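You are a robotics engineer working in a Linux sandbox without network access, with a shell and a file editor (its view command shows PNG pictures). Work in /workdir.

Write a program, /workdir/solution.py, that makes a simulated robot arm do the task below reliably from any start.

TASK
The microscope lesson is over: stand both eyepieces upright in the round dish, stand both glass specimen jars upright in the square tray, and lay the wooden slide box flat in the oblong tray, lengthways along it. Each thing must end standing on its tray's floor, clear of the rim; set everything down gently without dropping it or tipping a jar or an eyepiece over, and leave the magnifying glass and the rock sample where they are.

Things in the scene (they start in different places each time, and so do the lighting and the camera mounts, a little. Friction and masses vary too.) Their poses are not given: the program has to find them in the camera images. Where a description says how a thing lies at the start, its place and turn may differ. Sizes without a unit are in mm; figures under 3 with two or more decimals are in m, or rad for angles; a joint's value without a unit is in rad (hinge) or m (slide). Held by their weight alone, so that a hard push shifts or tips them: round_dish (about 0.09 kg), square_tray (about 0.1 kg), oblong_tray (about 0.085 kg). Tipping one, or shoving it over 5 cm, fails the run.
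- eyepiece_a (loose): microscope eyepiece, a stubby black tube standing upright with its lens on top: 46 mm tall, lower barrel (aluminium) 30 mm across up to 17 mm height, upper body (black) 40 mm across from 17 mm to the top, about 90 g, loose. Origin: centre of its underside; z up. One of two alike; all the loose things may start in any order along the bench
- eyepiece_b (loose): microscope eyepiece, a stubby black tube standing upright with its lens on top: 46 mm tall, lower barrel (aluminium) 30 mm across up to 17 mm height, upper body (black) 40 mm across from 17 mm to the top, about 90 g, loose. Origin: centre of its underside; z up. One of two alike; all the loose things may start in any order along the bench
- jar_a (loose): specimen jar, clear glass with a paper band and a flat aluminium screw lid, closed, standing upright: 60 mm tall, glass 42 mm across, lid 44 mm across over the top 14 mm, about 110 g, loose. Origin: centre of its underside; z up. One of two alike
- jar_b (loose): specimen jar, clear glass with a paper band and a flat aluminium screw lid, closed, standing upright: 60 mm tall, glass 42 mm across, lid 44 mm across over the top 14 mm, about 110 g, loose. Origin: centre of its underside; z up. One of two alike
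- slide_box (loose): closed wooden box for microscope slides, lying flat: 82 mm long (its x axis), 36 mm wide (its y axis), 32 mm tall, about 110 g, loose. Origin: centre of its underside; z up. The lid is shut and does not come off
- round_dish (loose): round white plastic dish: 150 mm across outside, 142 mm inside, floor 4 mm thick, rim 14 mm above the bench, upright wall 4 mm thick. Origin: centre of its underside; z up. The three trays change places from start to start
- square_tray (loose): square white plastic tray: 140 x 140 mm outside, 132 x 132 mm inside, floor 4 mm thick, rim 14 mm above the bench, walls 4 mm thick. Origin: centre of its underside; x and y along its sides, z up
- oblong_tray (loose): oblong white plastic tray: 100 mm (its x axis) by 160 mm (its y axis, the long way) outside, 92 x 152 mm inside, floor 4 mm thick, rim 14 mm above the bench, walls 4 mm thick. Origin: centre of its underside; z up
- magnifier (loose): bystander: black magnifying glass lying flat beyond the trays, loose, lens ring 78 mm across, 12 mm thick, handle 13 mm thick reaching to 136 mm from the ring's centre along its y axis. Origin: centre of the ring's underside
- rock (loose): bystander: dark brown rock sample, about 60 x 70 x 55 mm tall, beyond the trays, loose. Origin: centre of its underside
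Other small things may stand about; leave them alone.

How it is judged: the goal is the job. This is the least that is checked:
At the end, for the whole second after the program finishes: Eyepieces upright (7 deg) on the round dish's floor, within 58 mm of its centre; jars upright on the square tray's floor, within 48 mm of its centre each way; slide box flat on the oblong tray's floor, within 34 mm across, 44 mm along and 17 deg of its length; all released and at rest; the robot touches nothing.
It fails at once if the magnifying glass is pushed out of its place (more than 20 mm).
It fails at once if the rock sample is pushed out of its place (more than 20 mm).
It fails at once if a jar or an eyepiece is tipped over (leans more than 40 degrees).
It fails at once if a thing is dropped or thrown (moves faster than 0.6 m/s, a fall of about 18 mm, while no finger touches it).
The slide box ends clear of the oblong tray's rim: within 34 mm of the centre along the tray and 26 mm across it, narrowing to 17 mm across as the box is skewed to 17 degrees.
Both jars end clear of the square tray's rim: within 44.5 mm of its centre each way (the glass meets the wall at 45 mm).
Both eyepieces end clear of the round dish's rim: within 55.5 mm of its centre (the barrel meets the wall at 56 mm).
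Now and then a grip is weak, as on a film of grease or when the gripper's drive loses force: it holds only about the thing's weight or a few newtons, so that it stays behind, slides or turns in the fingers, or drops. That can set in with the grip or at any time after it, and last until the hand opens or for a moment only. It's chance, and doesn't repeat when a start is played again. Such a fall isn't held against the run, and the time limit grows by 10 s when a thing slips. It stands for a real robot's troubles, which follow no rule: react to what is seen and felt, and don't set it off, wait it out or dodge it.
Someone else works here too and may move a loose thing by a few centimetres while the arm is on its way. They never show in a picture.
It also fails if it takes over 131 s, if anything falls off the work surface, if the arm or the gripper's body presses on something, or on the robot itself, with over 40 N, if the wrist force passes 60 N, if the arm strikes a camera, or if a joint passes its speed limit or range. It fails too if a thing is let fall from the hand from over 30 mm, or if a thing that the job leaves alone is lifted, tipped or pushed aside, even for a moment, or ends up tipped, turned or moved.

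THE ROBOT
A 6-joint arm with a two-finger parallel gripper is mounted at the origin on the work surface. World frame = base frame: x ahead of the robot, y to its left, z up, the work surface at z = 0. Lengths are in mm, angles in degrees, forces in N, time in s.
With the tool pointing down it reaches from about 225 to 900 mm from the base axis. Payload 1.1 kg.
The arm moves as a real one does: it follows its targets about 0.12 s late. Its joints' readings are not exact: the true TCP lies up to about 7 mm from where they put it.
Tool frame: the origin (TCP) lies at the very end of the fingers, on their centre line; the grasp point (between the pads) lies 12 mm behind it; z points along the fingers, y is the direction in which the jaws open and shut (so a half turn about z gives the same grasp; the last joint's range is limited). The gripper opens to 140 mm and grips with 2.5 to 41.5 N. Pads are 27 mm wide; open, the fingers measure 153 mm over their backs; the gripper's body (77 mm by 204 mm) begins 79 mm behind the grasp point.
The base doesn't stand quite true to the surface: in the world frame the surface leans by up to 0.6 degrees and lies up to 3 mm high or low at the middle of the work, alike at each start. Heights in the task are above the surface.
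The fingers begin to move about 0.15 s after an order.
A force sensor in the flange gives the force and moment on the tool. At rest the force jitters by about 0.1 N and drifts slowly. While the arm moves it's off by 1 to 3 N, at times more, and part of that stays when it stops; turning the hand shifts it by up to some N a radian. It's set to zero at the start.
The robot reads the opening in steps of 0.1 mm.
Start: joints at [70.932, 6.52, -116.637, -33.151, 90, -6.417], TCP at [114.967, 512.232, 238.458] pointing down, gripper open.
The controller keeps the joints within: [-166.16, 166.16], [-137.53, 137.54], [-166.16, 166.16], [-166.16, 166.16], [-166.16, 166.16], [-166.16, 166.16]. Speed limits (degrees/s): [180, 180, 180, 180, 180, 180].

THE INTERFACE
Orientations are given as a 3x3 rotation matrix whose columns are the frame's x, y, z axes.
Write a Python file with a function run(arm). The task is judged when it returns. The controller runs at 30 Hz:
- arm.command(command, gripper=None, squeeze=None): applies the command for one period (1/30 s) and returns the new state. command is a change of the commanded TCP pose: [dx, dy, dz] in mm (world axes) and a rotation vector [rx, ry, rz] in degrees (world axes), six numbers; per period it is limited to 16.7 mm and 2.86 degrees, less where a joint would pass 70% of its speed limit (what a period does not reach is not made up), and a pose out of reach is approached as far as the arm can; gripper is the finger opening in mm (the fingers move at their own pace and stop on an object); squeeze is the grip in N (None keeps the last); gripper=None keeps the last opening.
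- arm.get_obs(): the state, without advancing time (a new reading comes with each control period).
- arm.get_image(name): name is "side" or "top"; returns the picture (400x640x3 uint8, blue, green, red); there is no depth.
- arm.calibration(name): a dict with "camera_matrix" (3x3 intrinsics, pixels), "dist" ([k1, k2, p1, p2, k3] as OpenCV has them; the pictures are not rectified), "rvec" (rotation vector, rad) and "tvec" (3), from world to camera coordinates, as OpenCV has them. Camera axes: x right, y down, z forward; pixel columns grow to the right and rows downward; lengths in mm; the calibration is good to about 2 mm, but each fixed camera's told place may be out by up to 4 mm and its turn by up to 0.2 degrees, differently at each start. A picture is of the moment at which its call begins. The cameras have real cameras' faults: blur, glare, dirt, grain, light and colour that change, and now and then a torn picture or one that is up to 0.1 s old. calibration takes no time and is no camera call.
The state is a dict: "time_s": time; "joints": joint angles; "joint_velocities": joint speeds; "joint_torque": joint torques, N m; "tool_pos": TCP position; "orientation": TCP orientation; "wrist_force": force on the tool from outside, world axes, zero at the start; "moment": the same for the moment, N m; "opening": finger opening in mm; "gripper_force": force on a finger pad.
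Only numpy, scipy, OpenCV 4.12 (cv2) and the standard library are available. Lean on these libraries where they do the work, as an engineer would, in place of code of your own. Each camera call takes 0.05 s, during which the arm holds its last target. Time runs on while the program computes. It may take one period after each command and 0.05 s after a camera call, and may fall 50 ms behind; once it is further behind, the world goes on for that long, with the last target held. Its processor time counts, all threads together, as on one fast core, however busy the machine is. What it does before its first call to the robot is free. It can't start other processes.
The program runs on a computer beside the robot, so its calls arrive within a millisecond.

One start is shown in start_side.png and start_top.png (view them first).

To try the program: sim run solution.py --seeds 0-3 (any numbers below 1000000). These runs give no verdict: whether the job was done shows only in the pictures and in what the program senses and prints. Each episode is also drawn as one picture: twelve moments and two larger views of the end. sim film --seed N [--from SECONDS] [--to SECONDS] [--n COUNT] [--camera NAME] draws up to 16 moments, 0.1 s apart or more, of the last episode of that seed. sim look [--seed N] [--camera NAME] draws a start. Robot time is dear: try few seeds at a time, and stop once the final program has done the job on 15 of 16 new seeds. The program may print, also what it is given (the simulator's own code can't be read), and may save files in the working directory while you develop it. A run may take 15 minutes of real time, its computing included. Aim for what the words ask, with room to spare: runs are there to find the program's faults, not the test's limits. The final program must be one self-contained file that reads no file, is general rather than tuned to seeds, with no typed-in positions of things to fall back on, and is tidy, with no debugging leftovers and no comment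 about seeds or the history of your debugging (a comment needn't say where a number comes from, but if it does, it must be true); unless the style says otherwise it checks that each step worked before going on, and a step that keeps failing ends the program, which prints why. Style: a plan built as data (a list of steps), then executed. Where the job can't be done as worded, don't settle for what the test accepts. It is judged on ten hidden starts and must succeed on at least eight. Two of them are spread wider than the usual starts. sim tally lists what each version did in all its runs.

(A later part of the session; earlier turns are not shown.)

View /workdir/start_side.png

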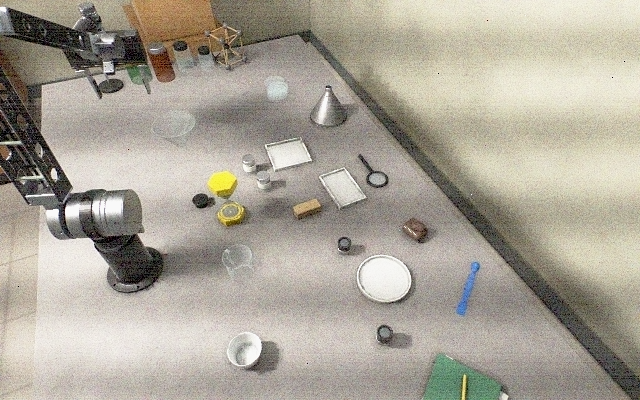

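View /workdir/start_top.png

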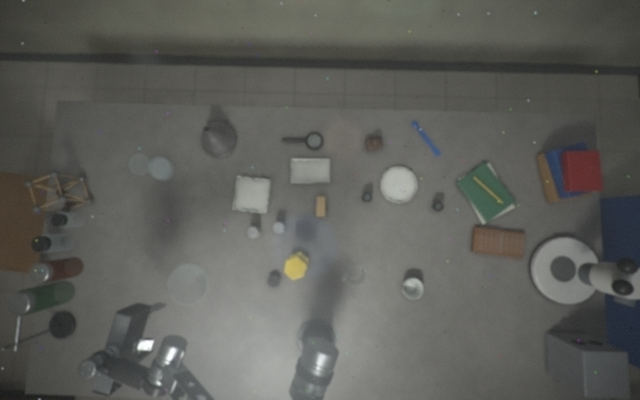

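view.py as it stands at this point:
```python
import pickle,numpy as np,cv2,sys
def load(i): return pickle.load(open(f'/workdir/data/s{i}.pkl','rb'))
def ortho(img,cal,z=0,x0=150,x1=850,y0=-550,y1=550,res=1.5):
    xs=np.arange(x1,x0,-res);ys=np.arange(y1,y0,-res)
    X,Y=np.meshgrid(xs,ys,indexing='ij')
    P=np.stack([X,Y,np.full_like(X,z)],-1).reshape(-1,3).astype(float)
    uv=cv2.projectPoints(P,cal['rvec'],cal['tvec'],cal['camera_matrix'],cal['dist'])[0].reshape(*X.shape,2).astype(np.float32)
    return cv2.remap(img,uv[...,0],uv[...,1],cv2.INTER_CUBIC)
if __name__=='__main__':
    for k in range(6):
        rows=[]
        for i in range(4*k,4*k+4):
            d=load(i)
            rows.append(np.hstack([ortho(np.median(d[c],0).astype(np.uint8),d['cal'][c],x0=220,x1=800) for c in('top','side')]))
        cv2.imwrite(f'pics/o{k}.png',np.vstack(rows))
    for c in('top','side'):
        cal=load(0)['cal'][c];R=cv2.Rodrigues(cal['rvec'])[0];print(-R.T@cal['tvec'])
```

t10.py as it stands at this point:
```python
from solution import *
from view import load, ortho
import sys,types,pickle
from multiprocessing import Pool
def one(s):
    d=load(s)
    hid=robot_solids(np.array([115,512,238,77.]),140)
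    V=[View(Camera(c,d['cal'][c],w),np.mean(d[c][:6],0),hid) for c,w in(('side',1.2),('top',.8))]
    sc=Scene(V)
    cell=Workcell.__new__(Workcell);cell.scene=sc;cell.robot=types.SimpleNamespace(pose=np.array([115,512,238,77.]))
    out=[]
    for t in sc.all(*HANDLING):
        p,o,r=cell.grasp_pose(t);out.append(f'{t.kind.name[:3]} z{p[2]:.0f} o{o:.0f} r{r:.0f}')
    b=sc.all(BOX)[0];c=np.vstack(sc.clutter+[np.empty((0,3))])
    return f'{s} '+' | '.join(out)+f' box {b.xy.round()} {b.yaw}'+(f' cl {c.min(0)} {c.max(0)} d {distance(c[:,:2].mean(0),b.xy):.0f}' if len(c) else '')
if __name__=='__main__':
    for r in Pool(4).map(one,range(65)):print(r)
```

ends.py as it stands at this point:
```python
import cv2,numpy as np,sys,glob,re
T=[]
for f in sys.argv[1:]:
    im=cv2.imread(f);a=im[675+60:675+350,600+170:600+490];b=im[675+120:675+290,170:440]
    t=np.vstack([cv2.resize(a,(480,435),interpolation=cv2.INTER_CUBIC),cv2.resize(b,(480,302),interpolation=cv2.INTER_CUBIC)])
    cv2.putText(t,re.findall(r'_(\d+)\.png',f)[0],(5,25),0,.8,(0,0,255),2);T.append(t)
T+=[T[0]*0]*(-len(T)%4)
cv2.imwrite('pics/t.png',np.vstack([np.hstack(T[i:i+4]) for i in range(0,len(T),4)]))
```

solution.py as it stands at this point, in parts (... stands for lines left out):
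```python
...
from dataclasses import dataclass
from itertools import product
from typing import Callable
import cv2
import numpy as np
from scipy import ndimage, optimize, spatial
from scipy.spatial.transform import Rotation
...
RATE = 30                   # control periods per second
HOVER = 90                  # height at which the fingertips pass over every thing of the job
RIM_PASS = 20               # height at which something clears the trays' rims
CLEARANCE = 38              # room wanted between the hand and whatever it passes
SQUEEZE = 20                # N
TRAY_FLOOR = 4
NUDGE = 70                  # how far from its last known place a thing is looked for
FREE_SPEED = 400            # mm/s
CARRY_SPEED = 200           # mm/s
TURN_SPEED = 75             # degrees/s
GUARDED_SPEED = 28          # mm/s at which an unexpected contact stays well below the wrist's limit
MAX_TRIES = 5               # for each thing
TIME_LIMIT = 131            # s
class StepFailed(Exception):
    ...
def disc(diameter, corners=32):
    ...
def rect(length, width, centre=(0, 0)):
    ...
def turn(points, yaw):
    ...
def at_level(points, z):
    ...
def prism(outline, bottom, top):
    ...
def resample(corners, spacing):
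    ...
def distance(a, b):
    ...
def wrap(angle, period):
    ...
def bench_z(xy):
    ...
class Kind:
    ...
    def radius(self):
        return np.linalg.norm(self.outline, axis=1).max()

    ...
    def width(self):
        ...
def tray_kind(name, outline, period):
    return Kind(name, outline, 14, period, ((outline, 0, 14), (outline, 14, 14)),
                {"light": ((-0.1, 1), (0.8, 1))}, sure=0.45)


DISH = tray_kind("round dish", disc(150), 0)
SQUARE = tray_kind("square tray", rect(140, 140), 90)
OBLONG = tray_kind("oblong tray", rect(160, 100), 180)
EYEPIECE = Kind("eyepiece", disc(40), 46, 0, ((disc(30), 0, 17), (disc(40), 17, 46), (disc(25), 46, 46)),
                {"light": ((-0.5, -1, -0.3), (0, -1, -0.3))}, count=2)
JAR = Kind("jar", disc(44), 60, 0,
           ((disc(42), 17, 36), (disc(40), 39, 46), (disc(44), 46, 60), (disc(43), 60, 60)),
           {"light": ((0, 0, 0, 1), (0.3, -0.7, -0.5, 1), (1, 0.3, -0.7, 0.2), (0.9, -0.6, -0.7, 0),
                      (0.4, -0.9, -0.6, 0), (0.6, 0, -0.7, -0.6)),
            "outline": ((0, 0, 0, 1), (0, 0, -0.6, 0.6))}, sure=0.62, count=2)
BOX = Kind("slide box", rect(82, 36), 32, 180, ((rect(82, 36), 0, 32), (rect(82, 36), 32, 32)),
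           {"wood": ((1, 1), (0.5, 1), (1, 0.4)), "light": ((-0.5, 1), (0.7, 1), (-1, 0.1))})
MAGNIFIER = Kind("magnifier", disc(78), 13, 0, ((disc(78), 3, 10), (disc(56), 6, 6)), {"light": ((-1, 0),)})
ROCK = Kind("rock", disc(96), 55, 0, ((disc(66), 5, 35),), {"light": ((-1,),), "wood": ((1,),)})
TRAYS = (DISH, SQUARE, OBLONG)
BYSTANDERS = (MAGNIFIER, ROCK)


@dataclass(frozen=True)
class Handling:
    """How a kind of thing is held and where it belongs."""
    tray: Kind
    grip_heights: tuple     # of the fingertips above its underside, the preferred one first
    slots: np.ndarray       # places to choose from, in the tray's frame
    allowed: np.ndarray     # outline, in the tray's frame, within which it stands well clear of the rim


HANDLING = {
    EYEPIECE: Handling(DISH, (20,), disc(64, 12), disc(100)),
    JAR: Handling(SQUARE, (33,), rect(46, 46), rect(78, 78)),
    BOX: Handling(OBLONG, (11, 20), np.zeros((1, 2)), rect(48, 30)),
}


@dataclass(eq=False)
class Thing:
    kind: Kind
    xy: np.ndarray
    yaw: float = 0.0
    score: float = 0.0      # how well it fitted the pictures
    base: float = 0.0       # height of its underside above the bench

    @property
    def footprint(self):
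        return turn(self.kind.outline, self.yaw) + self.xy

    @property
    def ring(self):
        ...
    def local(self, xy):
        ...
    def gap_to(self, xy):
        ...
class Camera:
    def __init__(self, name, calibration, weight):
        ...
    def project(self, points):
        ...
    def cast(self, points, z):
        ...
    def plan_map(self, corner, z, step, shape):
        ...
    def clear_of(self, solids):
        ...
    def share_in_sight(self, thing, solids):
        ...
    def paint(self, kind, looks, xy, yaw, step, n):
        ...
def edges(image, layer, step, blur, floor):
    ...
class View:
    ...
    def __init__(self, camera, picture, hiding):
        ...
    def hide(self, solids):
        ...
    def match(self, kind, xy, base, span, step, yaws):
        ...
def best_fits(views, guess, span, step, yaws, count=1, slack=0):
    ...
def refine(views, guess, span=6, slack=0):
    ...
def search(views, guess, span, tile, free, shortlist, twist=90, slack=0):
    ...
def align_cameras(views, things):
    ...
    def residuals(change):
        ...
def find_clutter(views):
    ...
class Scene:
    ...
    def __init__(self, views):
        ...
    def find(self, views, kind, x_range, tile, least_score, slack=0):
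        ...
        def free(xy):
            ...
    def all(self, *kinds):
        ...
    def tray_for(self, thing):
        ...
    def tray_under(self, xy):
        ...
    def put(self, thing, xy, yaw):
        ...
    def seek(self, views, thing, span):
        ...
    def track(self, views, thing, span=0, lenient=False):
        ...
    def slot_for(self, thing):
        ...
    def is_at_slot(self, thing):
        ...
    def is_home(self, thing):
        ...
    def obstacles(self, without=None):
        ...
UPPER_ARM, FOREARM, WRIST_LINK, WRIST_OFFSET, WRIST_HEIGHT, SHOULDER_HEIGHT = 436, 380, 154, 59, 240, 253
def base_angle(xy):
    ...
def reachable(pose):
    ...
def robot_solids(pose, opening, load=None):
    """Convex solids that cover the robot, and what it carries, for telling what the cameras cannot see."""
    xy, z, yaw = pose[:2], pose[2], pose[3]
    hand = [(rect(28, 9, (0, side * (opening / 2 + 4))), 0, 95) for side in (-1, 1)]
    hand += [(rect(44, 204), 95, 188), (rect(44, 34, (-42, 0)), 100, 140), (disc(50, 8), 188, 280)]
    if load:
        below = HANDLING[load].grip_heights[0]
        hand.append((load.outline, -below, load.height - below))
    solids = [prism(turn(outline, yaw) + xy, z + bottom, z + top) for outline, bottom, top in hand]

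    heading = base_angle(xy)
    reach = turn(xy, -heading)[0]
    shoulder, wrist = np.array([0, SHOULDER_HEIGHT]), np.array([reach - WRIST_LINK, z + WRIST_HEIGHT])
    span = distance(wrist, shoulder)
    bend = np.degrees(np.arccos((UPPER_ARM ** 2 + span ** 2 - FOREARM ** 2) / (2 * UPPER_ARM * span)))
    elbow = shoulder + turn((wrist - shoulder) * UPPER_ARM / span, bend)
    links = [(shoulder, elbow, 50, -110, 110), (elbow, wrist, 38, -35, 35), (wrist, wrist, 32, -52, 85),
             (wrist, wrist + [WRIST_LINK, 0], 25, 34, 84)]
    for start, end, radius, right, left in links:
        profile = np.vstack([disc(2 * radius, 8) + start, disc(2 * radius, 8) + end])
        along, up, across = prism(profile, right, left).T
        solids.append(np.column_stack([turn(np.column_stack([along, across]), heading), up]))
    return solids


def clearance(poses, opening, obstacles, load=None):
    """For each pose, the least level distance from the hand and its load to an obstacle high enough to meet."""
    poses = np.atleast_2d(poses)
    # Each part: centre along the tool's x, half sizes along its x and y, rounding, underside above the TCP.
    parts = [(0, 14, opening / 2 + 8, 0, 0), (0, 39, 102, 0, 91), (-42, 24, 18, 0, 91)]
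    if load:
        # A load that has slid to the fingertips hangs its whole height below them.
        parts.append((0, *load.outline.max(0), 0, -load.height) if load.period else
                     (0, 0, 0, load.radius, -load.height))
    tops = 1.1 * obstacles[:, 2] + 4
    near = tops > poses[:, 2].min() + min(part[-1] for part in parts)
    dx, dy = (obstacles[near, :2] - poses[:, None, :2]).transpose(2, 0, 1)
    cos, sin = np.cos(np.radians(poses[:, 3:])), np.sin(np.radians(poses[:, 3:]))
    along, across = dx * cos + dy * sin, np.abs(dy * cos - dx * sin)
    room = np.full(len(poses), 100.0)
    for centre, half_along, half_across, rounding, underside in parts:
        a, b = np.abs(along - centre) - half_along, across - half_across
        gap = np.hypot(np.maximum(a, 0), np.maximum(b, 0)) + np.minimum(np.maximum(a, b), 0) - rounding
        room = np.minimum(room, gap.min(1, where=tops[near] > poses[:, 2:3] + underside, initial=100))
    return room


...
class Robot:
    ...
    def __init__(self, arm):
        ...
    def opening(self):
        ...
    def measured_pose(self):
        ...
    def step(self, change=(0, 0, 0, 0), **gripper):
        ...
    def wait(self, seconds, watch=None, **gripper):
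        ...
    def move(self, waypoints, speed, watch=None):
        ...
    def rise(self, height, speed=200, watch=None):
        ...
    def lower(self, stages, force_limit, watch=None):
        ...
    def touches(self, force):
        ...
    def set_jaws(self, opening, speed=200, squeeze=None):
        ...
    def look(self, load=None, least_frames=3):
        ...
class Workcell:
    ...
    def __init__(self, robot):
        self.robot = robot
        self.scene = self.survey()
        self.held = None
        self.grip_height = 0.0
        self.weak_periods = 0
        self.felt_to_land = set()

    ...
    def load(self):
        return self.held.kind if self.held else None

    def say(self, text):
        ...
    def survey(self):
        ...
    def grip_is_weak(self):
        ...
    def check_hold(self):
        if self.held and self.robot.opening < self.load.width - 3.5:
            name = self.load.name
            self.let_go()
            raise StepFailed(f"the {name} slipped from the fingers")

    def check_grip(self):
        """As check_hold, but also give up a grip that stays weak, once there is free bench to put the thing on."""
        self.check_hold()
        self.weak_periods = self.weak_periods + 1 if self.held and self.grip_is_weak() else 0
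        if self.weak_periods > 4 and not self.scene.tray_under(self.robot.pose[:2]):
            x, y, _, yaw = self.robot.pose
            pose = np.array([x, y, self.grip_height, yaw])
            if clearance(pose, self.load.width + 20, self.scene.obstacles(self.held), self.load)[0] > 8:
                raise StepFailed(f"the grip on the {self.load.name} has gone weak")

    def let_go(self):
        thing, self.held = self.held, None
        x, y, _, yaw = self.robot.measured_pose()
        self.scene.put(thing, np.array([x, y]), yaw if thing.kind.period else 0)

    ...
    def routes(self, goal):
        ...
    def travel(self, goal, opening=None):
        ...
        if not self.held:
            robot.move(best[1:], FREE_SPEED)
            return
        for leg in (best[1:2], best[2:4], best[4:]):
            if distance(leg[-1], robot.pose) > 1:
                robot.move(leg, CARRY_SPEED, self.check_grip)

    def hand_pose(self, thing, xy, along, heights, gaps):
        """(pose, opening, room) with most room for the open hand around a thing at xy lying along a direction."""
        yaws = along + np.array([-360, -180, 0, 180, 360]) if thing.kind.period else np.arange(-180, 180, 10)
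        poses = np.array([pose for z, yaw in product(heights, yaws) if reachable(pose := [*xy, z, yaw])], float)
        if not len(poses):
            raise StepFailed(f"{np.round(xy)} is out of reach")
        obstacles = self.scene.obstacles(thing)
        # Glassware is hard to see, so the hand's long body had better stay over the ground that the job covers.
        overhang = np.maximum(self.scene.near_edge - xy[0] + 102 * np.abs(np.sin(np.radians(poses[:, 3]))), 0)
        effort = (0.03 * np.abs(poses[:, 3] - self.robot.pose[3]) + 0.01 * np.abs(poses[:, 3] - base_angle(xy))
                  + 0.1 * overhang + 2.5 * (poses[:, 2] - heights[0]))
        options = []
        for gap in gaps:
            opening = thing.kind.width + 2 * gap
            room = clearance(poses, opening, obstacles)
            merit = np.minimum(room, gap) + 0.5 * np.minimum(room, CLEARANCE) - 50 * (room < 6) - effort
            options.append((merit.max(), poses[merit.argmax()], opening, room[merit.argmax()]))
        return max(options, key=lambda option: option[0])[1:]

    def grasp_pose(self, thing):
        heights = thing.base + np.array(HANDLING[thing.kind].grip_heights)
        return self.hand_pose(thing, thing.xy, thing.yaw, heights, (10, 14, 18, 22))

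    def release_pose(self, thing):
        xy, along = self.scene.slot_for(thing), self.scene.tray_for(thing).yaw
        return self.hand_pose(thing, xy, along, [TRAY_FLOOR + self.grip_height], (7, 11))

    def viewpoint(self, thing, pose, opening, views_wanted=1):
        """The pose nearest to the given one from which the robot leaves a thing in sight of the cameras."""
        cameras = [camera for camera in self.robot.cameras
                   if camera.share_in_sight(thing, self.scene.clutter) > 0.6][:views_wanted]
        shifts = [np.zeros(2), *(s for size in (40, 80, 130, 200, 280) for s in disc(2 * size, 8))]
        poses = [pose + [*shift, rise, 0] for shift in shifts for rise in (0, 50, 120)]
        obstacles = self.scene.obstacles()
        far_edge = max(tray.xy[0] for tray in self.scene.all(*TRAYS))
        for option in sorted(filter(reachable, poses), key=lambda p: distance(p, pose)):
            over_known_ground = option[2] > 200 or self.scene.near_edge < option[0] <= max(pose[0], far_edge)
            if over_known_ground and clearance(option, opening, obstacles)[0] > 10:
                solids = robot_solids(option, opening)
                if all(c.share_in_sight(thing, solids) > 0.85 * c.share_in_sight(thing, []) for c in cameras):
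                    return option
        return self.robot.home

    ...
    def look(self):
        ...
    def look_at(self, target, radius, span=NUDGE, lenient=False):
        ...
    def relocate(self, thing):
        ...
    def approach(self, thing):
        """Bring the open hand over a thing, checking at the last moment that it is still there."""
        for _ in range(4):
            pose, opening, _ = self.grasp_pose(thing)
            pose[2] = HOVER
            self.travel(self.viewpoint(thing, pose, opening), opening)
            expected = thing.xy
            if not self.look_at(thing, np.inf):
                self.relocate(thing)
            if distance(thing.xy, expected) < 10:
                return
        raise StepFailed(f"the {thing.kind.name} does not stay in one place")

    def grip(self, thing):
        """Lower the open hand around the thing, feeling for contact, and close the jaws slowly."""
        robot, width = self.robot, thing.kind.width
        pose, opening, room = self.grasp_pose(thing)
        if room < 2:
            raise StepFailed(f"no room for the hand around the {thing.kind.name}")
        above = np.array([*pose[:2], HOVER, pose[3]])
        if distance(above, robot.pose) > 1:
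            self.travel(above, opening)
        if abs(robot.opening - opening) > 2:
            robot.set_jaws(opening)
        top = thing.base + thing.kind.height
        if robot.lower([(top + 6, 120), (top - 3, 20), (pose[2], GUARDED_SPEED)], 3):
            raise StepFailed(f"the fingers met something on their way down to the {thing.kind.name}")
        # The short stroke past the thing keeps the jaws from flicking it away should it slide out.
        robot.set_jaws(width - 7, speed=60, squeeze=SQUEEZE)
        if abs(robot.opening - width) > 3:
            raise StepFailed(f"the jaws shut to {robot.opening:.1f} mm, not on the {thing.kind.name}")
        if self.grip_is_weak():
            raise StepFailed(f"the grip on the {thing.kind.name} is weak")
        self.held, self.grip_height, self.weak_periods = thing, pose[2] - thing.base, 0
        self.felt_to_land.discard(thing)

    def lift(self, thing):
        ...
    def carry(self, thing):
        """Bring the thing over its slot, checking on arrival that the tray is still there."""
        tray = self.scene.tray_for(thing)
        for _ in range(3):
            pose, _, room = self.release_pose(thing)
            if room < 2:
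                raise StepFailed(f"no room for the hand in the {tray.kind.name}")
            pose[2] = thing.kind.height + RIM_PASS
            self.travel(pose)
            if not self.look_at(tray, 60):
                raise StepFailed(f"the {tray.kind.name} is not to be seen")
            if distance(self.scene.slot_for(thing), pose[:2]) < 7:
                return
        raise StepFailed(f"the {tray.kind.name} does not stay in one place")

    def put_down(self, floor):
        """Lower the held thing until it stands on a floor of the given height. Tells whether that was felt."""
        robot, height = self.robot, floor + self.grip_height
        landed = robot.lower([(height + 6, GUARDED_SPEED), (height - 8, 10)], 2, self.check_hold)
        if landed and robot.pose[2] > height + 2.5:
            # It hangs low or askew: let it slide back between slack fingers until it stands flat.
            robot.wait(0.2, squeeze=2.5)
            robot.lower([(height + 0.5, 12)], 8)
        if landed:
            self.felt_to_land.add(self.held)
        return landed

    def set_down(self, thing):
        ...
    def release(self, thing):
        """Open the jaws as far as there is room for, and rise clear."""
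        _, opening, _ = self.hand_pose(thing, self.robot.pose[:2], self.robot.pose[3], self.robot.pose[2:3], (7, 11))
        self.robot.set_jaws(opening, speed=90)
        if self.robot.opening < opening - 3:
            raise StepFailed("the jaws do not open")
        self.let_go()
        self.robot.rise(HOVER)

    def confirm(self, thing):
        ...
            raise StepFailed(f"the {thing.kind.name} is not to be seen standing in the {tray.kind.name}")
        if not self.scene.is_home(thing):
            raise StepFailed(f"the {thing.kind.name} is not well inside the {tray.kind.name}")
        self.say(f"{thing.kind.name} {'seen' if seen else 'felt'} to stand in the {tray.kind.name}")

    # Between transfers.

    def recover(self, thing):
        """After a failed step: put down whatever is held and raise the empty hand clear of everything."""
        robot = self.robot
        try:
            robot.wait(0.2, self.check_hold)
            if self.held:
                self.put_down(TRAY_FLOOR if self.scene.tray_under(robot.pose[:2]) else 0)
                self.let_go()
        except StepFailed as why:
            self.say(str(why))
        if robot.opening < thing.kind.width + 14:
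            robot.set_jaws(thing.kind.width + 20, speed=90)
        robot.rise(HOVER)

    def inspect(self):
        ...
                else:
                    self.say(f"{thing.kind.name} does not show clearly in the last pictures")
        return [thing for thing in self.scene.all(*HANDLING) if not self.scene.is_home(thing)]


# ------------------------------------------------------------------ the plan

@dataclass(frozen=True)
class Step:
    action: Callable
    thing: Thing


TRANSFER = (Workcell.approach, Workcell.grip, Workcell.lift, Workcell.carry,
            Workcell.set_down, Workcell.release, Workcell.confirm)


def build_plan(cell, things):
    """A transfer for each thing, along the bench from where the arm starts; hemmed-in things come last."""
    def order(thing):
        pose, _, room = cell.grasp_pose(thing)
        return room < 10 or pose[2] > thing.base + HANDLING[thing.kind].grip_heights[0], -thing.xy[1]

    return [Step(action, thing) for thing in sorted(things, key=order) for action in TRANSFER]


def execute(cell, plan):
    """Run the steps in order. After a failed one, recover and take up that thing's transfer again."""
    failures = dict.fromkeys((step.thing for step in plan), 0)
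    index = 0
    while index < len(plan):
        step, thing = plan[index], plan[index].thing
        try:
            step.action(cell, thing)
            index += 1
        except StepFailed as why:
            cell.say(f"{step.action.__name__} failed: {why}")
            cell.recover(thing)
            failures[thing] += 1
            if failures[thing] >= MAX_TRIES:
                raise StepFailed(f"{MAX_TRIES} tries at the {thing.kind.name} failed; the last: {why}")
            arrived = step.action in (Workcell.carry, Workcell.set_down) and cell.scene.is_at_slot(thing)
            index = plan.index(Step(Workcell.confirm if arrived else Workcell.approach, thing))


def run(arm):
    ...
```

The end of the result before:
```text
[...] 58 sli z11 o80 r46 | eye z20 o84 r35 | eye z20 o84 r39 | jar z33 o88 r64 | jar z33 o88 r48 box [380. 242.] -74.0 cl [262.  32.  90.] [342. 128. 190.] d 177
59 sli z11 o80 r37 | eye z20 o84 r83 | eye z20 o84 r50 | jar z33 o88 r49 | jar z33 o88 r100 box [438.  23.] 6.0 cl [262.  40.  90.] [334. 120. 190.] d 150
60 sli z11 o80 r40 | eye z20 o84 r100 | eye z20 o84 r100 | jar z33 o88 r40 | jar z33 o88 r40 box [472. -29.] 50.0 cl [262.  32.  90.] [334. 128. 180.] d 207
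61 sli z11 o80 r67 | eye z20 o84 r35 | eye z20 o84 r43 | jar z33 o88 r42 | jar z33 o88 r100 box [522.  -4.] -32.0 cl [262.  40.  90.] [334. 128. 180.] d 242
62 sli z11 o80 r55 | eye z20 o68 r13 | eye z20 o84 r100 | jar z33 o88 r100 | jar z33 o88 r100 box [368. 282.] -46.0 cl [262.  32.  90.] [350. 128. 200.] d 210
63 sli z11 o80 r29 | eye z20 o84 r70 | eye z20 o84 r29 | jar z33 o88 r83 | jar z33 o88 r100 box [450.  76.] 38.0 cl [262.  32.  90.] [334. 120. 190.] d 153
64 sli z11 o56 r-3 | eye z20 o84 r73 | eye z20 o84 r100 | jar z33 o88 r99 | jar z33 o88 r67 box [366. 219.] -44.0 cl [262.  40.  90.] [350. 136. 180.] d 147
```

```bash
cd /workdir && cat > t11.py <<'E'
from view import *
d=load(64)
rows=[]
for z in (80,100,120,140):
    r=[]
    for c in('top','side'):
        im=ortho(np.mean(d[c],0).astype(np.uint8),d['cal'][c],z=z,x0=100,x1=480,y0=-500,y1=620,res=1.6)
        im=np.uint8(np.clip((im.astype(float)-np.median(im))*3+128,0,255));cv2.putText(im,f'{c} z={z}',(0,12),0,.5,(0,0,255));r.append(im)
    rows.append(np.hstack(r+[r[0]//2+r[1]//2])[:, :])
cv2.imwrite('pics/t.png',np.vstack(rows))
E
python3 t11.py
```

View /workdir/pics/t.png

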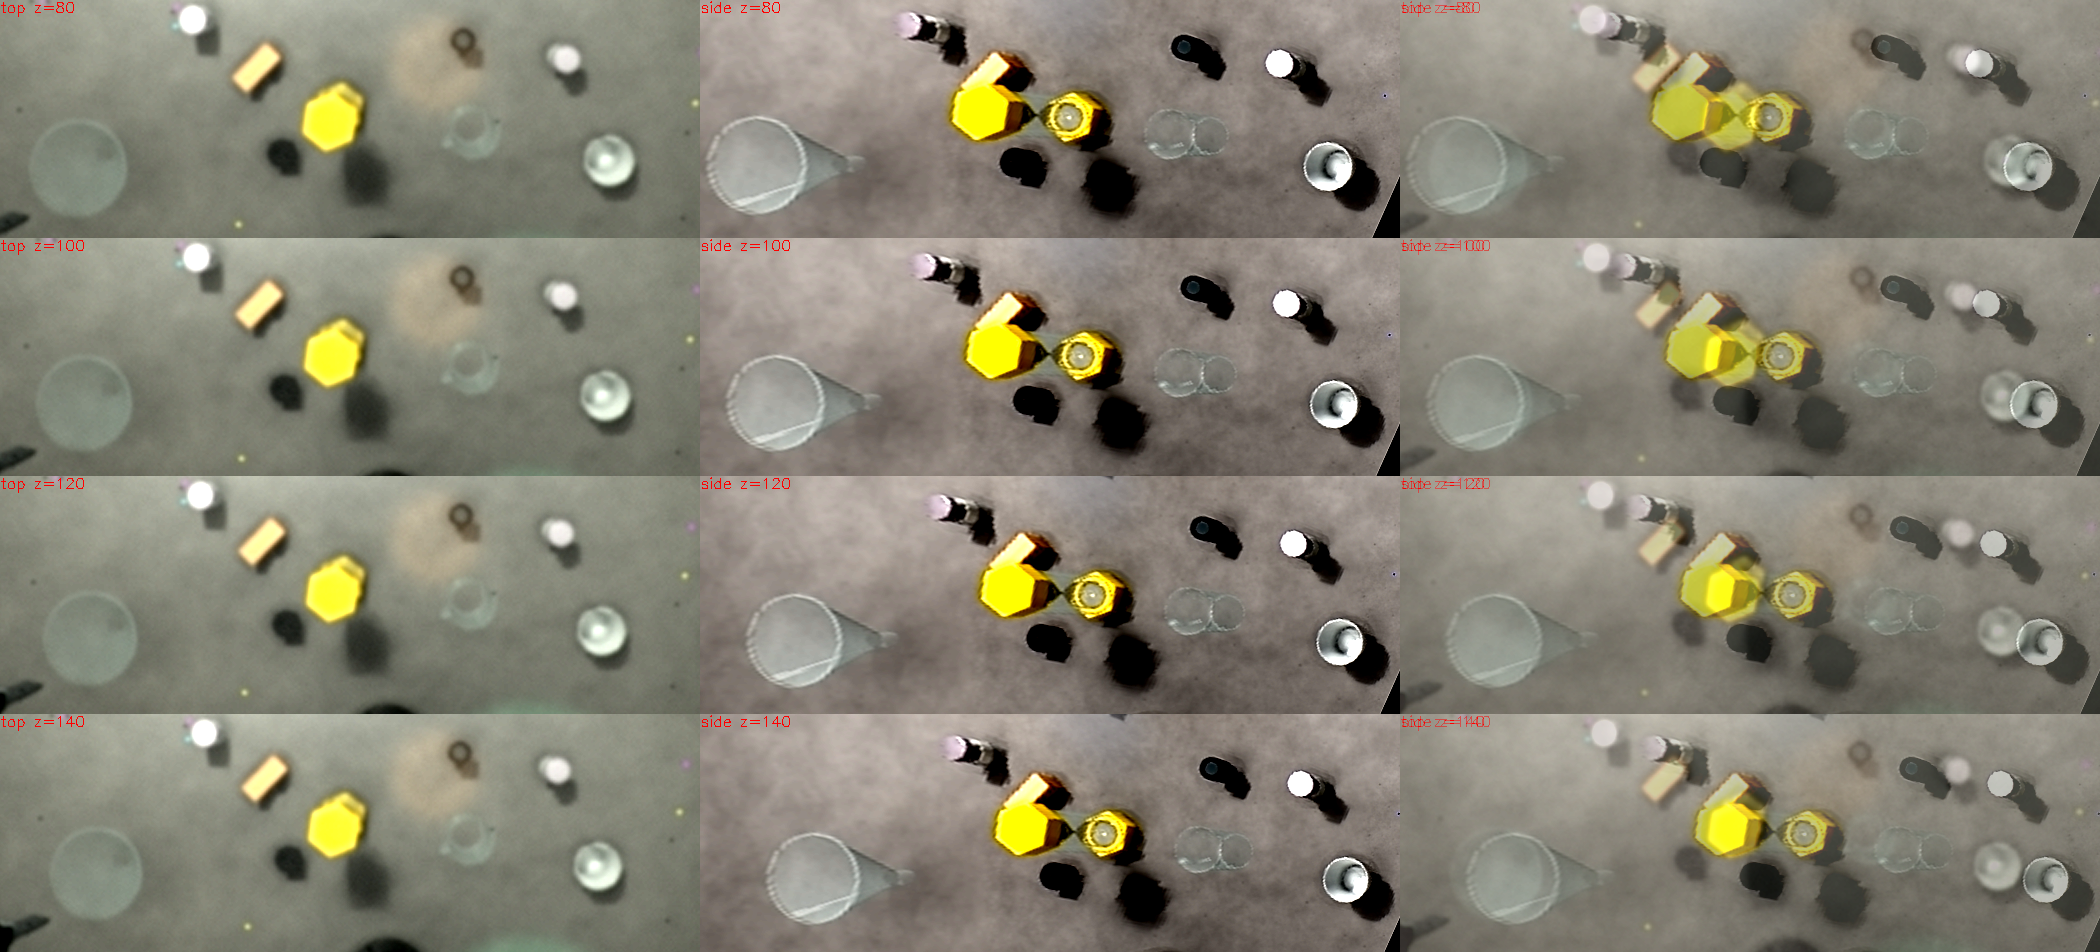

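```bash
cd /workdir && cp solution.py old_v2.py && cat > ed.py <<'E'
s=open('solution.py').read()
def rep(a,b,n=1):
    global s
    assert s.count(a)==n,(a,s.count(a))
    s=s.replace(a,b)
rep('''        return np.linalg.norm(self.outline, axis=1).max()

    @property
    def width(self):
        return np.ptp(self.outline[:, 1])
''','''        return np.linalg.norm(self.outline, axis=1).max()
''')
rep('''@dataclass(frozen=True)
class Handling:
    """How a kind of thing is held and where it belongs."""
    tray: Kind
    grip_heights: tuple     # of the fingertips above its underside, the preferred one first
''','''@dataclass(frozen=True)
class Grasp:
    """A way of holding a kind of thing."""
    kind: Kind
    height: float           # of the fingertips above its underside
    twist: float = 0        # of the hand's yaw against the thing's
    handicap: float = 0     # how much more room it must offer to be chosen

    @property
    def outline(self):
        """The thing's outline in the tool's frame."""
        return turn(self.kind.outline, -self.twist)

    @property
    def width(self):
        return np.ptp(self.outline[:, 1])


@dataclass(frozen=True)
class Handling:
    """How a kind of thing is held and where it belongs."""
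    tray: Kind
    grasps: tuple
''')
rep('''    EYEPIECE: Handling(DISH, (20,), disc(64, 12), disc(100)),
    JAR: Handling(SQUARE, (33,), rect(46, 46), rect(78, 78)),
    BOX: Handling(OBLONG, (11, 20), np.zeros((1, 2)), rect(48, 30)),
''','''    EYEPIECE: Handling(DISH, (Grasp(EYEPIECE, 20),), disc(64, 12), disc(100)),
    JAR: Handling(SQUARE, (Grasp(JAR, 33),), rect(46, 46), rect(78, 78)),
    BOX: Handling(OBLONG, (Grasp(BOX, 11), Grasp(BOX, 11, twist=90, handicap=4), Grasp(BOX, 20, handicap=22)),
                  np.zeros((1, 2)), rect(48, 30)),
''')
rep('''        below = HANDLING[load].grip_heights[0]
        hand.append((load.outline, -below, load.height - below))
''','''        hand.append((load.outline, -load.height, load.kind.height - load.height))
''')
rep('''        parts.append((0, *load.outline.max(0), 0, -load.height) if load.period else
                     (0, 0, 0, load.radius, -load.height))
''','''        shape = (*load.outline.max(0), 0) if load.kind.period else (0, 0, load.kind.radius)
        parts.append((0, *shape, -load.kind.height))
''')
rep('''        self.grip_height = 0.0
''','''        self.grasp = None           # the one last tried
''')
rep("return self.held.kind if self.held else None","return self.grasp if self.held else None")
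rep("name = self.load.name","name = self.held.kind.name")
rep("pose = np.array([x, y, self.grip_height, yaw])","pose = np.array([x, y, self.grasp.height, yaw])")
rep("the grip on the {self.load.name} has","the grip on the {self.held.kind.name} has")
rep("yaw if thing.kind.period else 0)","yaw - self.grasp.twist if thing.kind.period else 0)")
a=s.index("    def hand_pose(");b=s.index("    def viewpoint(")
s=s[:a]+'''    def hand_pose(self, thing, place, grasps, gaps):
        """(pose, opening, room, grasp) with most room for the open hand around a thing standing at a place."""
        obstacles = self.scene.obstacles(thing)
        options = []
        for grasp, gap in product(grasps, gaps):
            yaws = (place.yaw + grasp.twist + np.arange(-540, 541, 180) if thing.kind.period else
                    np.arange(-180, 180, 10))
            poses = [pose for yaw in yaws if reachable(pose := np.array([*place.xy, place.base + grasp.height, yaw]))]
            if not poses:
                raise StepFailed(f"{np.round(place.xy)} is out of reach")
            yaws, opening = np.array(poses)[:, 3], grasp.width + 2 * gap
            # Glassware is hard to see, so the hand's long body had better stay over the ground that the job covers.
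            overhang = np.maximum(self.scene.near_edge - place.xy[0] + 102 * np.abs(np.sin(np.radians(yaws))), 0)
            effort = 0.03 * np.abs(yaws - self.robot.pose[3]) + 0.01 * np.abs(yaws - base_angle(place.xy))
            room = clearance(poses, opening, obstacles)
            merit = (np.minimum(room, gap) + 0.5 * np.minimum(room, CLEARANCE) - 50 * (room < 6)
                     - 0.15 * overhang - effort - grasp.handicap)
            options.append((merit.max(), poses[merit.argmax()], opening, room[merit.argmax()], grasp))
        return max(options, key=lambda option: option[0])[1:]

    def grasp_pose(self, thing):
        return self.hand_pose(thing, thing, HANDLING[thing.kind].grasps, (10, 14, 18, 22))

    def release_pose(self, thing):
        slot = Thing(thing.kind, self.scene.slot_for(thing), self.scene.tray_for(thing).yaw, base=TRAY_FLOOR)
        return self.hand_pose(thing, slot, [self.grasp], (7, 11))

'''+s[b:]
rep("pose, opening, _ = self.grasp_pose(thing)","pose, opening, _, _ = self.grasp_pose(thing)")
rep('''        robot, width = self.robot, thing.kind.width
        pose, opening, room = self.grasp_pose(thing)
''','''        pose, opening, room, self.grasp = self.grasp_pose(thing)
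        robot, width = self.robot, self.grasp.width
''')
rep("self.held, self.grip_height, self.weak_periods = thing, pose[2] - thing.base, 0","self.held, self.weak_periods = thing, 0")
rep("pose, _, room = self.release_pose(thing)","pose, _, room, _ = self.release_pose(thing)")
rep("floor + self.grip_height","floor + self.grasp.height")
rep('''        _, opening, _ = self.hand_pose(thing, self.robot.pose[:2], self.robot.pose[3], self.robot.pose[2:3], (7, 11))
''','''        x, y, z, yaw = self.robot.pose
        place = Thing(thing.kind, np.array([x, y]), yaw - self.grasp.twist, base=z - self.grasp.height)
        _, opening, _, _ = self.hand_pose(thing, place, [self.grasp], (7, 11))
''')
rep("def recover(self, thing):","def recover(self):")
rep("cell.recover(thing)","cell.recover()")
rep('''        if robot.opening < thing.kind.width + 14:
            robot.set_jaws(thing.kind.width + 20, speed=90)
''','''        if self.grasp and robot.opening < self.grasp.width + 14:
            robot.set_jaws(self.grasp.width + 20, speed=90)
''')
rep('''        pose, _, room = cell.grasp_pose(thing)
        return room < 10 or pose[2] > thing.base + HANDLING[thing.kind].grip_heights[0], -thing.xy[1]
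''','''        _, _, room, grasp = cell.grasp_pose(thing)
        return room - grasp.handicap < 10, -thing.xy[1]
''')
open('solution.py','w').write(s)
E
python3 ed.py && grep -n "grip_height\|kind.width\|load\." solution.py; awk 'length>120' solution.py
sed -i 's/p,o,r=cell.grasp_pose(t);out.append(f.{t.kind.name\[:3\]} z/p,o,r,g=cell.grasp_pose(t);out.append(f'"'"'{t.kind.name[:3]} t{g.twist} z/' t10.py
OMP_NUM_THREADS=1 OPENBLAS_NUM_THREADS=1 python3 t10.py | cut -c1-150
```

```text
505:        hand.append((load.outline, -load.height, load.kind.height - load.height))
530:        shape = (*load.outline.max(0), 0) if load.kind.period else (0, 0, load.kind.radius)
531:        parts.append((0, *shape, -load.kind.height))
700:        if self.held and self.robot.opening < self.load.width - 3.5:
712:            if clearance(pose, self.load.width + 20, self.scene.obstacles(self.held), self.load)[0] > 8:
0 sli t0 z11 o80 r38 | eye t0 z20 o84 r40 | eye t0 z20 o84 r40 | jar t0 z33 o88 r27 | jar t0 z33 o88 r100 box [400. 194.] 78.0 cl [262.  40.  90.] [34
1 sli t90 z11 o126 r25 | eye t0 z20 o84 r39 | eye t0 z20 o84 r50 | jar t0 z33 o88 r100 | jar t0 z33 o88 r100 box [500.  68.] -60.0 cl [262.  32.  90.]
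2 sli t90 z11 o126 r100 | eye t0 z20 o84 r55 | eye t0 z20 o84 r100 | jar t0 z33 o88 r90 | jar t0 z33 o88 r90 box [ 392. -484.] 78.0 cl [270.  40.  90.
3 sli t0 z11 o80 r100 | eye t0 z20 o84 r100 | eye t0 z20 o84 r75 | jar t0 z33 o88 r51 | jar t0 z33 o88 r94 box [498. 422.] 28.0 cl [262.  32.  90.] [3
4 sli t0 z11 o80 r81 | eye t0 z20 o84 r94 | eye t0 z20 o84 r40 | jar t0 z33 o88 r39 | jar t0 z33 o88 r37 box [ 496. -100.] 38.0 cl [254.  32.  90.] [3
5 sli t0 z11 o80 r44 | eye t0 z20 o84 r54 | eye t0 z20 o84 r66 | jar t0 z33 o88 r100 | jar t0 z33 o88 r53 box [ 502. -204.] 56.0 cl [270.  40.  90.] [
6 sli t0 z11 o80 r48 | eye t0 z20 o84 r55 | eye t0 z20 o84 r95 | jar t0 z33 o88 r64 | jar t0 z33 o88 r68 box [ 472. -272.] 16.0 cl [262.  32.  90.] [3
7 sli t90 z11 o126 r94 | eye t0 z20 o84 r82 | eye t0 z20 o84 r100 | jar t0 z33 o88 r72 | jar t0 z33 o88 r47 box [384. 310.] -80.0 cl [254.  32.  90.] 
8 sli t0 z11 o80 r76 | eye t0 z20 o84 r46 | eye t0 z20 o84 r100 | jar t0 z33 o88 r22 | jar t0 z33 o88 r100 box [442. 288.] 28.0 cl [254.  32.  90.] [3
9 sli t0 z11 o80 r40 | eye t0 z20 o84 r59 | eye t0 z20 o84 r66 | jar t0 z33 o88 r49 | jar t0 z33 o88 r47 box [440.  26.] 2.0 cl [262.  40.  90.] [334.
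10 sli t90 z11 o126 r49 | eye t0 z20 o84 r35 | eye t0 z20 o84 r44 | jar t0 z33 o88 r39 | jar t0 z33 o88 r100 box [464. 312.] -46.0 cl [262.  32.  90.]
11 sli t0 z11 o80 r51 | eye t0 z20 o84 r79 | eye t0 z20 o84 r38 | jar t0 z33 o88 r100 | jar t0 z33 o88 r40 box [ 326. -340.] -42.0 cl [262.  56. 100.]
12 sli t0 z11 o80 r52 | eye t0 z20 o84 r69 | eye t0 z20 o84 r62 | jar t0 z33 o88 r71 | jar t0 z33 o88 r100 box [544.  14.] -14.0 cl [262.  40.  90.] [
13 sli t0 z11 o80 r50 | eye t0 z20 o84 r53 | eye t0 z20 o84 r40 | jar t0 z33 o88 r39 | jar t0 z33 o88 r45 box [ 552. -248.] 76.0 cl [262.  40.  90.] [
14 sli t0 z11 o80 r74 | eye t0 z20 o84 r90 | eye t0 z20 o84 r90 | jar t0 z33 o88 r31 | jar t0 z33 o88 r100 box [324. 303.] -4.0 cl [254.  40.  90.] [3
15 sli t0 z11 o80 r100 | eye t0 z20 o84 r100 | eye t0 z20 o84 r42 | jar t0 z33 o88 r37 | jar t0 z33 o88 r42 box [368. 451.] 38.0 cl [262.  40.  90.] [
16 sli t0 z11 o80 r51 | eye t0 z20 o84 r100 | eye t0 z20 o84 r41 | jar t0 z33 o88 r100 | jar t0 z33 o88 r41 box [562. 410.] 20.0 cl [254.  32.  90.] [
17 sli t0 z11 o80 r38 | eye t0 z20 o84 r100 | eye t0 z20 o84 r98 | jar t0 z33 o88 r86 | jar t0 z33 o88 r49 box [434. 179.] -14.0 cl [262.  40.  90.] [
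18 sli t0 z11 o80 r69 | eye t0 z20 o84 r35 | eye t0 z20 o84 r23 | jar t0 z33 o88 r70 | jar t0 z33 o88 r100 box [ 386. -252.] 8.0 cl [262.  40.  90.] [
19 sli t0 z11 o80 r60 | eye t0 z20 o84 r100 | eye t0 z20 o84 r43 | jar t0 z33 o88 r45 | jar t0 z33 o88 r46 box [508. 442.] -16.0 cl [262.  40.  90.] [
20 sli t0 z11 o80 r36 | eye t0 z20 o84 r63 | eye t0 z20 o84 r91 | jar t0 z33 o88 r42 | jar t0 z33 o88 r100 box [ 446. -110.] -26.0 cl [254.  32.  90.]
21 sli t0 z11 o80 r74 | eye t0 z20 o84 r24 | eye t0 z20 o84 r36 | jar t0 z33 o88 r36 | jar t0 z33 o88 r38 box [517. -84.] -88.0 cl [262.  40.  90.] [3
22 sli t0 z11 o80 r38 | eye t0 z20 o84 r42 | eye t0 z20 o84 r100 | jar t0 z33 o88 r39 | jar t0 z33 o88 r100 box [436. 336.] 44.0 cl [262.  40.  90.] [
23 sli t0 z11 o80 r100 | eye t0 z20 o84 r100 | eye t0 z20 o84 r100 | jar t0 z33 o88 r47 | jar t0 z33 o88 r74 box [ 452. -468.] 56.0 cl [254.  32.  90.
24 sli t90 z11 o126 r39 | eye t0 z20 o84 r54 | eye t0 z20 o84 r100 | jar t0 z33 o88 r43 | jar t0 z33 o88 r100 box [ 496. -156.] 10.0 cl [262.  40.  90
25 sli t90 z11 o126 r49 | eye t0 z20 o84 r100 | eye t0 z20 o84 r77 | jar t0 z33 o88 r42 | jar t0 z33 o88 r31 box [ 514. -396.] -76.0 cl [262.  32.  90
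26 sli t0 z11 o80 r43 | eye t0 z20 o84 r100 | eye t0 z20 o84 r72 | jar t0 z33 o88 r100 | jar t0 z33 o88 r69 box [444.  66.] -2.0 cl [262.  40.  90.] [
27 sli t0 z11 o80 r100 | eye t0 z20 o84 r72 | eye t0 z20 o84 r41 | jar t0 z33 o88 r39 | jar t0 z33 o88 r94 box [376. 412.] -50.0 cl [262.  32.  90.] [
28 sli t0 z11 o80 r50 | eye t0 z20 o84 r100 | eye t0 z20 o84 r100 | jar t0 z33 o88 r100 | jar t0 z33 o88 r44 box [560. 208.] 36.0 cl [262.  32.  90.] 
29 sli t90 z11 o126 r42 | eye t0 z20 o84 r34 | eye t0 z20 o84 r100 | jar t0 z33 o88 r41 | jar t0 z33 o88 r30 box [546. -12.] -4.0 cl [254.  32.  90.] 
30 sli t0 z11 o80 r32 | eye t0 z20 o84 r100 | eye t0 z20 o84 r85 | jar t0 z33 o88 r39 | jar t0 z33 o88 r100 box [478.  56.] 52.0 cl [262.  32.  90.] [
31 sli t90 z11 o126 r46 | eye t0 z20 o84 r100 | eye t0 z20 o84 r66 | jar t0 z33 o88 r100 | jar t0 z33 o88 r100 box [532. 196.] 2.0 cl [262.  40.  90.]
32 sli t0 z11 o80 r100 | eye t0 z20 o84 r76 | eye t0 z20 o84 r76 | jar t0 z33 o88 r38 | jar t0 z33 o88 r100 box [426. 426.] 48.0 cl [262.  40.  90.] [
33 sli t0 z11 o80 r52 | eye t0 z20 o84 r100 | eye t0 z20 o84 r63 | jar t0 z33 o88 r100 | jar t0 z33 o88 r87 box [476. 452.] -2.0 cl [262.  48.  90.] [
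34 sli t0 z11 o80 r46 | eye t0 z20 o84 r82 | eye t0 z20 o84 r39 | jar t0 z33 o88 r38 | jar t0 z33 o88 r100 box [438. -33.] -78.0 cl [262.  32.  90.] [
35 sli t0 z11 o80 r40 | eye t0 z20 o84 r38 | eye t0 z20 o84 r40 | jar t0 z33 o88 r76 | jar t0 z33 o88 r81 box [336. 310.] -30.0 cl [254.  32.  90.] [3
36 sli t90 z11 o126 r33 | eye t0 z20 o84 r100 | eye t0 z20 o84 r98 | jar t0 z33 o88 r24 | jar t0 z33 o88 r100 box [ 352. -432.] 68.0 cl [262.  32.  90
37 sli t0 z11 o80 r55 | eye t0 z20 o84 r100 | eye t0 z20 o84 r100 | jar t0 z33 o88 r100 | jar t0 z33 o88 r30 box [524.  10.] -60.0 cl [270.  40.  90.]
38 sli t90 z11 o126 r50 | eye t0 z20 o84 r100 | eye t0 z20 o84 r99 | jar t0 z33 o88 r100 | jar t0 z33 o88 r84 box [424. 134.] -54.0
39 sli t90 z11 o126 r38 | eye t0 z20 o84 r51 | eye t0 z20 o84 r97 | jar t0 z33 o88 r100 | jar t0 z33 o88 r90 box [ 391. -190.] 54.0 cl [262.  32.  90.
40 sli t90 z11 o126 r41 | eye t0 z20 o84 r93 | eye t0 z20 o84 r56 | jar t0 z33 o88 r47 | jar t0 z33 o88 r48 box [544.  52.] -90.0 cl [262.  40.  90.] 
41 sli t0 z11 o80 r28 | eye t0 z20 o84 r92 | eye t0 z20 o84 r100 | jar t0 z33 o88 r100 | jar t0 z33 o88 r25 box [492. 100.] 10.0 cl [270.  32. 100.] [
42 sli t90 z11 o126 r66 | eye t0 z20 o84 r85 | eye t0 z20 o84 r44 | jar t0 z33 o88 r100 | jar t0 z33 o88 r43 box [396. 232.] -66.0 cl [262.  40.  90.]
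43 sli t0 z11 o80 r78 | eye t0 z20 o84 r100 | eye t0 z20 o84 r100 | jar t0 z33 o88 r41 | jar t0 z33 o88 r100 box [482. 198.] 54.0 cl [262.  40.  90.] 
44 sli t0 z11 o80 r34 | eye t0 z20 o84 r100 | eye t0 z20 o84 r54 | jar t0 z33 o88 r100 | jar t0 z33 o88 r35 box [448. 148.] 70.0 cl [262.  32.  90.] [
45 sli t90 z11 o126 r44 | eye t0 z20 o84 r47 | eye t0 z20 o84 r38 | jar t0 z33 o88 r100 | jar t0 z33 o88 r100 box [566. -62.] 80.0 cl [262.  40.  90.]
46 sli t0 z11 o80 r39 | eye t0 z20 o84 r42 | eye t0 z20 o84 r100 | jar t0 z33 o88 r46 | jar t0 z33 o88 r100 box [ 432. -230.] -32.0 cl [262.  40.  90.
47 sli t0 z11 o72 r20 | eye t0 z20 o76 r23 | eye t0 z20 o84 r87 | jar t0 z33 o88 r51 | jar t0 z33 o88 r100 box [442. -64.] -10.0 cl [262.  40.  90.] [
48 sli t0 z11 o80 r25 | eye t0 z20 o84 r100 | eye t0 z20 o84 r65 | jar t0 z33 o88 r80 | jar t0 z33 o88 r38 box [384. 224.] -90.0 cl [262.  32.  90.] [
49 sli t90 z11 o126 r51 | eye t0 z20 o84 r38 | eye t0 z20 o84 r94 | jar t0 z33 o88 r89 | jar t0 z33 o88 r100 box [ 510. -114.] -88.0 cl [262.  32.  90
50 sli t0 z11 o80 r43 | eye t0 z20 o84 r61 | eye t0 z20 o84 r69 | jar t0 z33 o88 r41 | jar t0 z33 o88 r36 box [406. 239.] -24.0 cl [254.  24.  90.] [3
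51 sli t0 z11 o80 r77 | eye t0 z20 o84 r53 | eye t0 z20 o84 r65 | jar t0 z33 o88 r54 | jar t0 z33 o88 r100 box [ 441. -224.] -34.0 cl [262.  40.  90.]
52 sli t0 z11 o80 r29 | eye t0 z20 o84 r100 | eye t0 z20 o84 r45 | jar t0 z33 o88 r45 | jar t0 z33 o88 r100 box [ 524. -442.] -54.0 cl [262.  32.  90.
53 sli t0 z11 o80 r61 | eye t0 z20 o84 r100 | eye t0 z20 o84 r73 | jar t0 z33 o88 r89 | jar t0 z33 o88 r100 box [468.  14.] -46.0 cl [262.  32.  90.] 
54 sli t0 z11 o80 r60 | eye t0 z20 o84 r100 | eye t0 z20 o84 r41 | jar t0 z33 o88 r100 | jar t0 z33 o88 r43 box [516. -56.] -32.0 cl [262.  40.  90.] 
55 sli t90 z11 o126 r51 | eye t0 z20 o84 r50 | eye t0 z20 o84 r56 | jar t0 z33 o88 r100 | jar t0 z33 o88 r100 box [ 494. -116.] 56.0 cl [262.  40.  90
56 sli t0 z11 o80 r57 | eye t0 z20 o84 r64 | eye t0 z20 o84 r52 | jar t0 z33 o88 r38 | jar t0 z33 o88 r73 box [386. 304.] -4.0 cl [262.  32.  90.] [34
57 sli t90 z11 o126 r100 | eye t0 z20 o84 r100 | eye t0 z20 o84 r36 | jar t0 z33 o88 r36 | jar t0 z33 o88 r49 box [ 385. -470.] -88.0 cl [262.  40.  9
58 sli t0 z11 o80 r46 | eye t0 z20 o84 r33 | eye t0 z20 o84 r39 | jar t0 z33 o88 r64 | jar t0 z33 o88 r48 box [380. 242.] -74.0 cl [262.  32.  90.] [3
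59 sli t0 z11 o80 r37 | eye t0 z20 o84 r83 | eye t0 z20 o84 r50 | jar t0 z33 o88 r49 | jar t0 z33 o88 r100 box [438.  23.] 6.0 cl [262.  40.  90.] [33
60 sli t0 z11 o80 r40 | eye t0 z20 o84 r100 | eye t0 z20 o84 r100 | jar t0 z33 o88 r40 | jar t0 z33 o88 r40 box [472. -29.] 50.0 cl [262.  32.  90.] [
61 sli t0 z11 o80 r67 | eye t0 z20 o84 r35 | eye t0 z20 o84 r35 | jar t0 z33 o88 r42 | jar t0 z33 o88 r100 box [522.  -4.] -32.0 cl [262.  40.  90.] [
62 sli t0 z11 o80 r55 | eye t0 z20 o68 r13 | eye t0 z20 o84 r100 | jar t0 z33 o88 r100 | jar t0 z33 o88 r100 box [368. 282.] -46.0 cl [262.  32.  90.]
63 sli t0 z11 o80 r29 | eye t0 z20 o84 r70 | eye t0 z20 o84 r29 | jar t0 z33 o88 r83 | jar t0 z33 o88 r100 box [450.  76.] 38.0 cl [262.  32.  90.] [3
64 sli t90 z11 o126 r35 | eye t0 z20 o84 r73 | eye t0 z20 o84 r100 | jar t0 z33 o88 r99 | jar t0 z33 o88 r67 box [366. 219.] -44.0 cl [262.  40.  90.]
```

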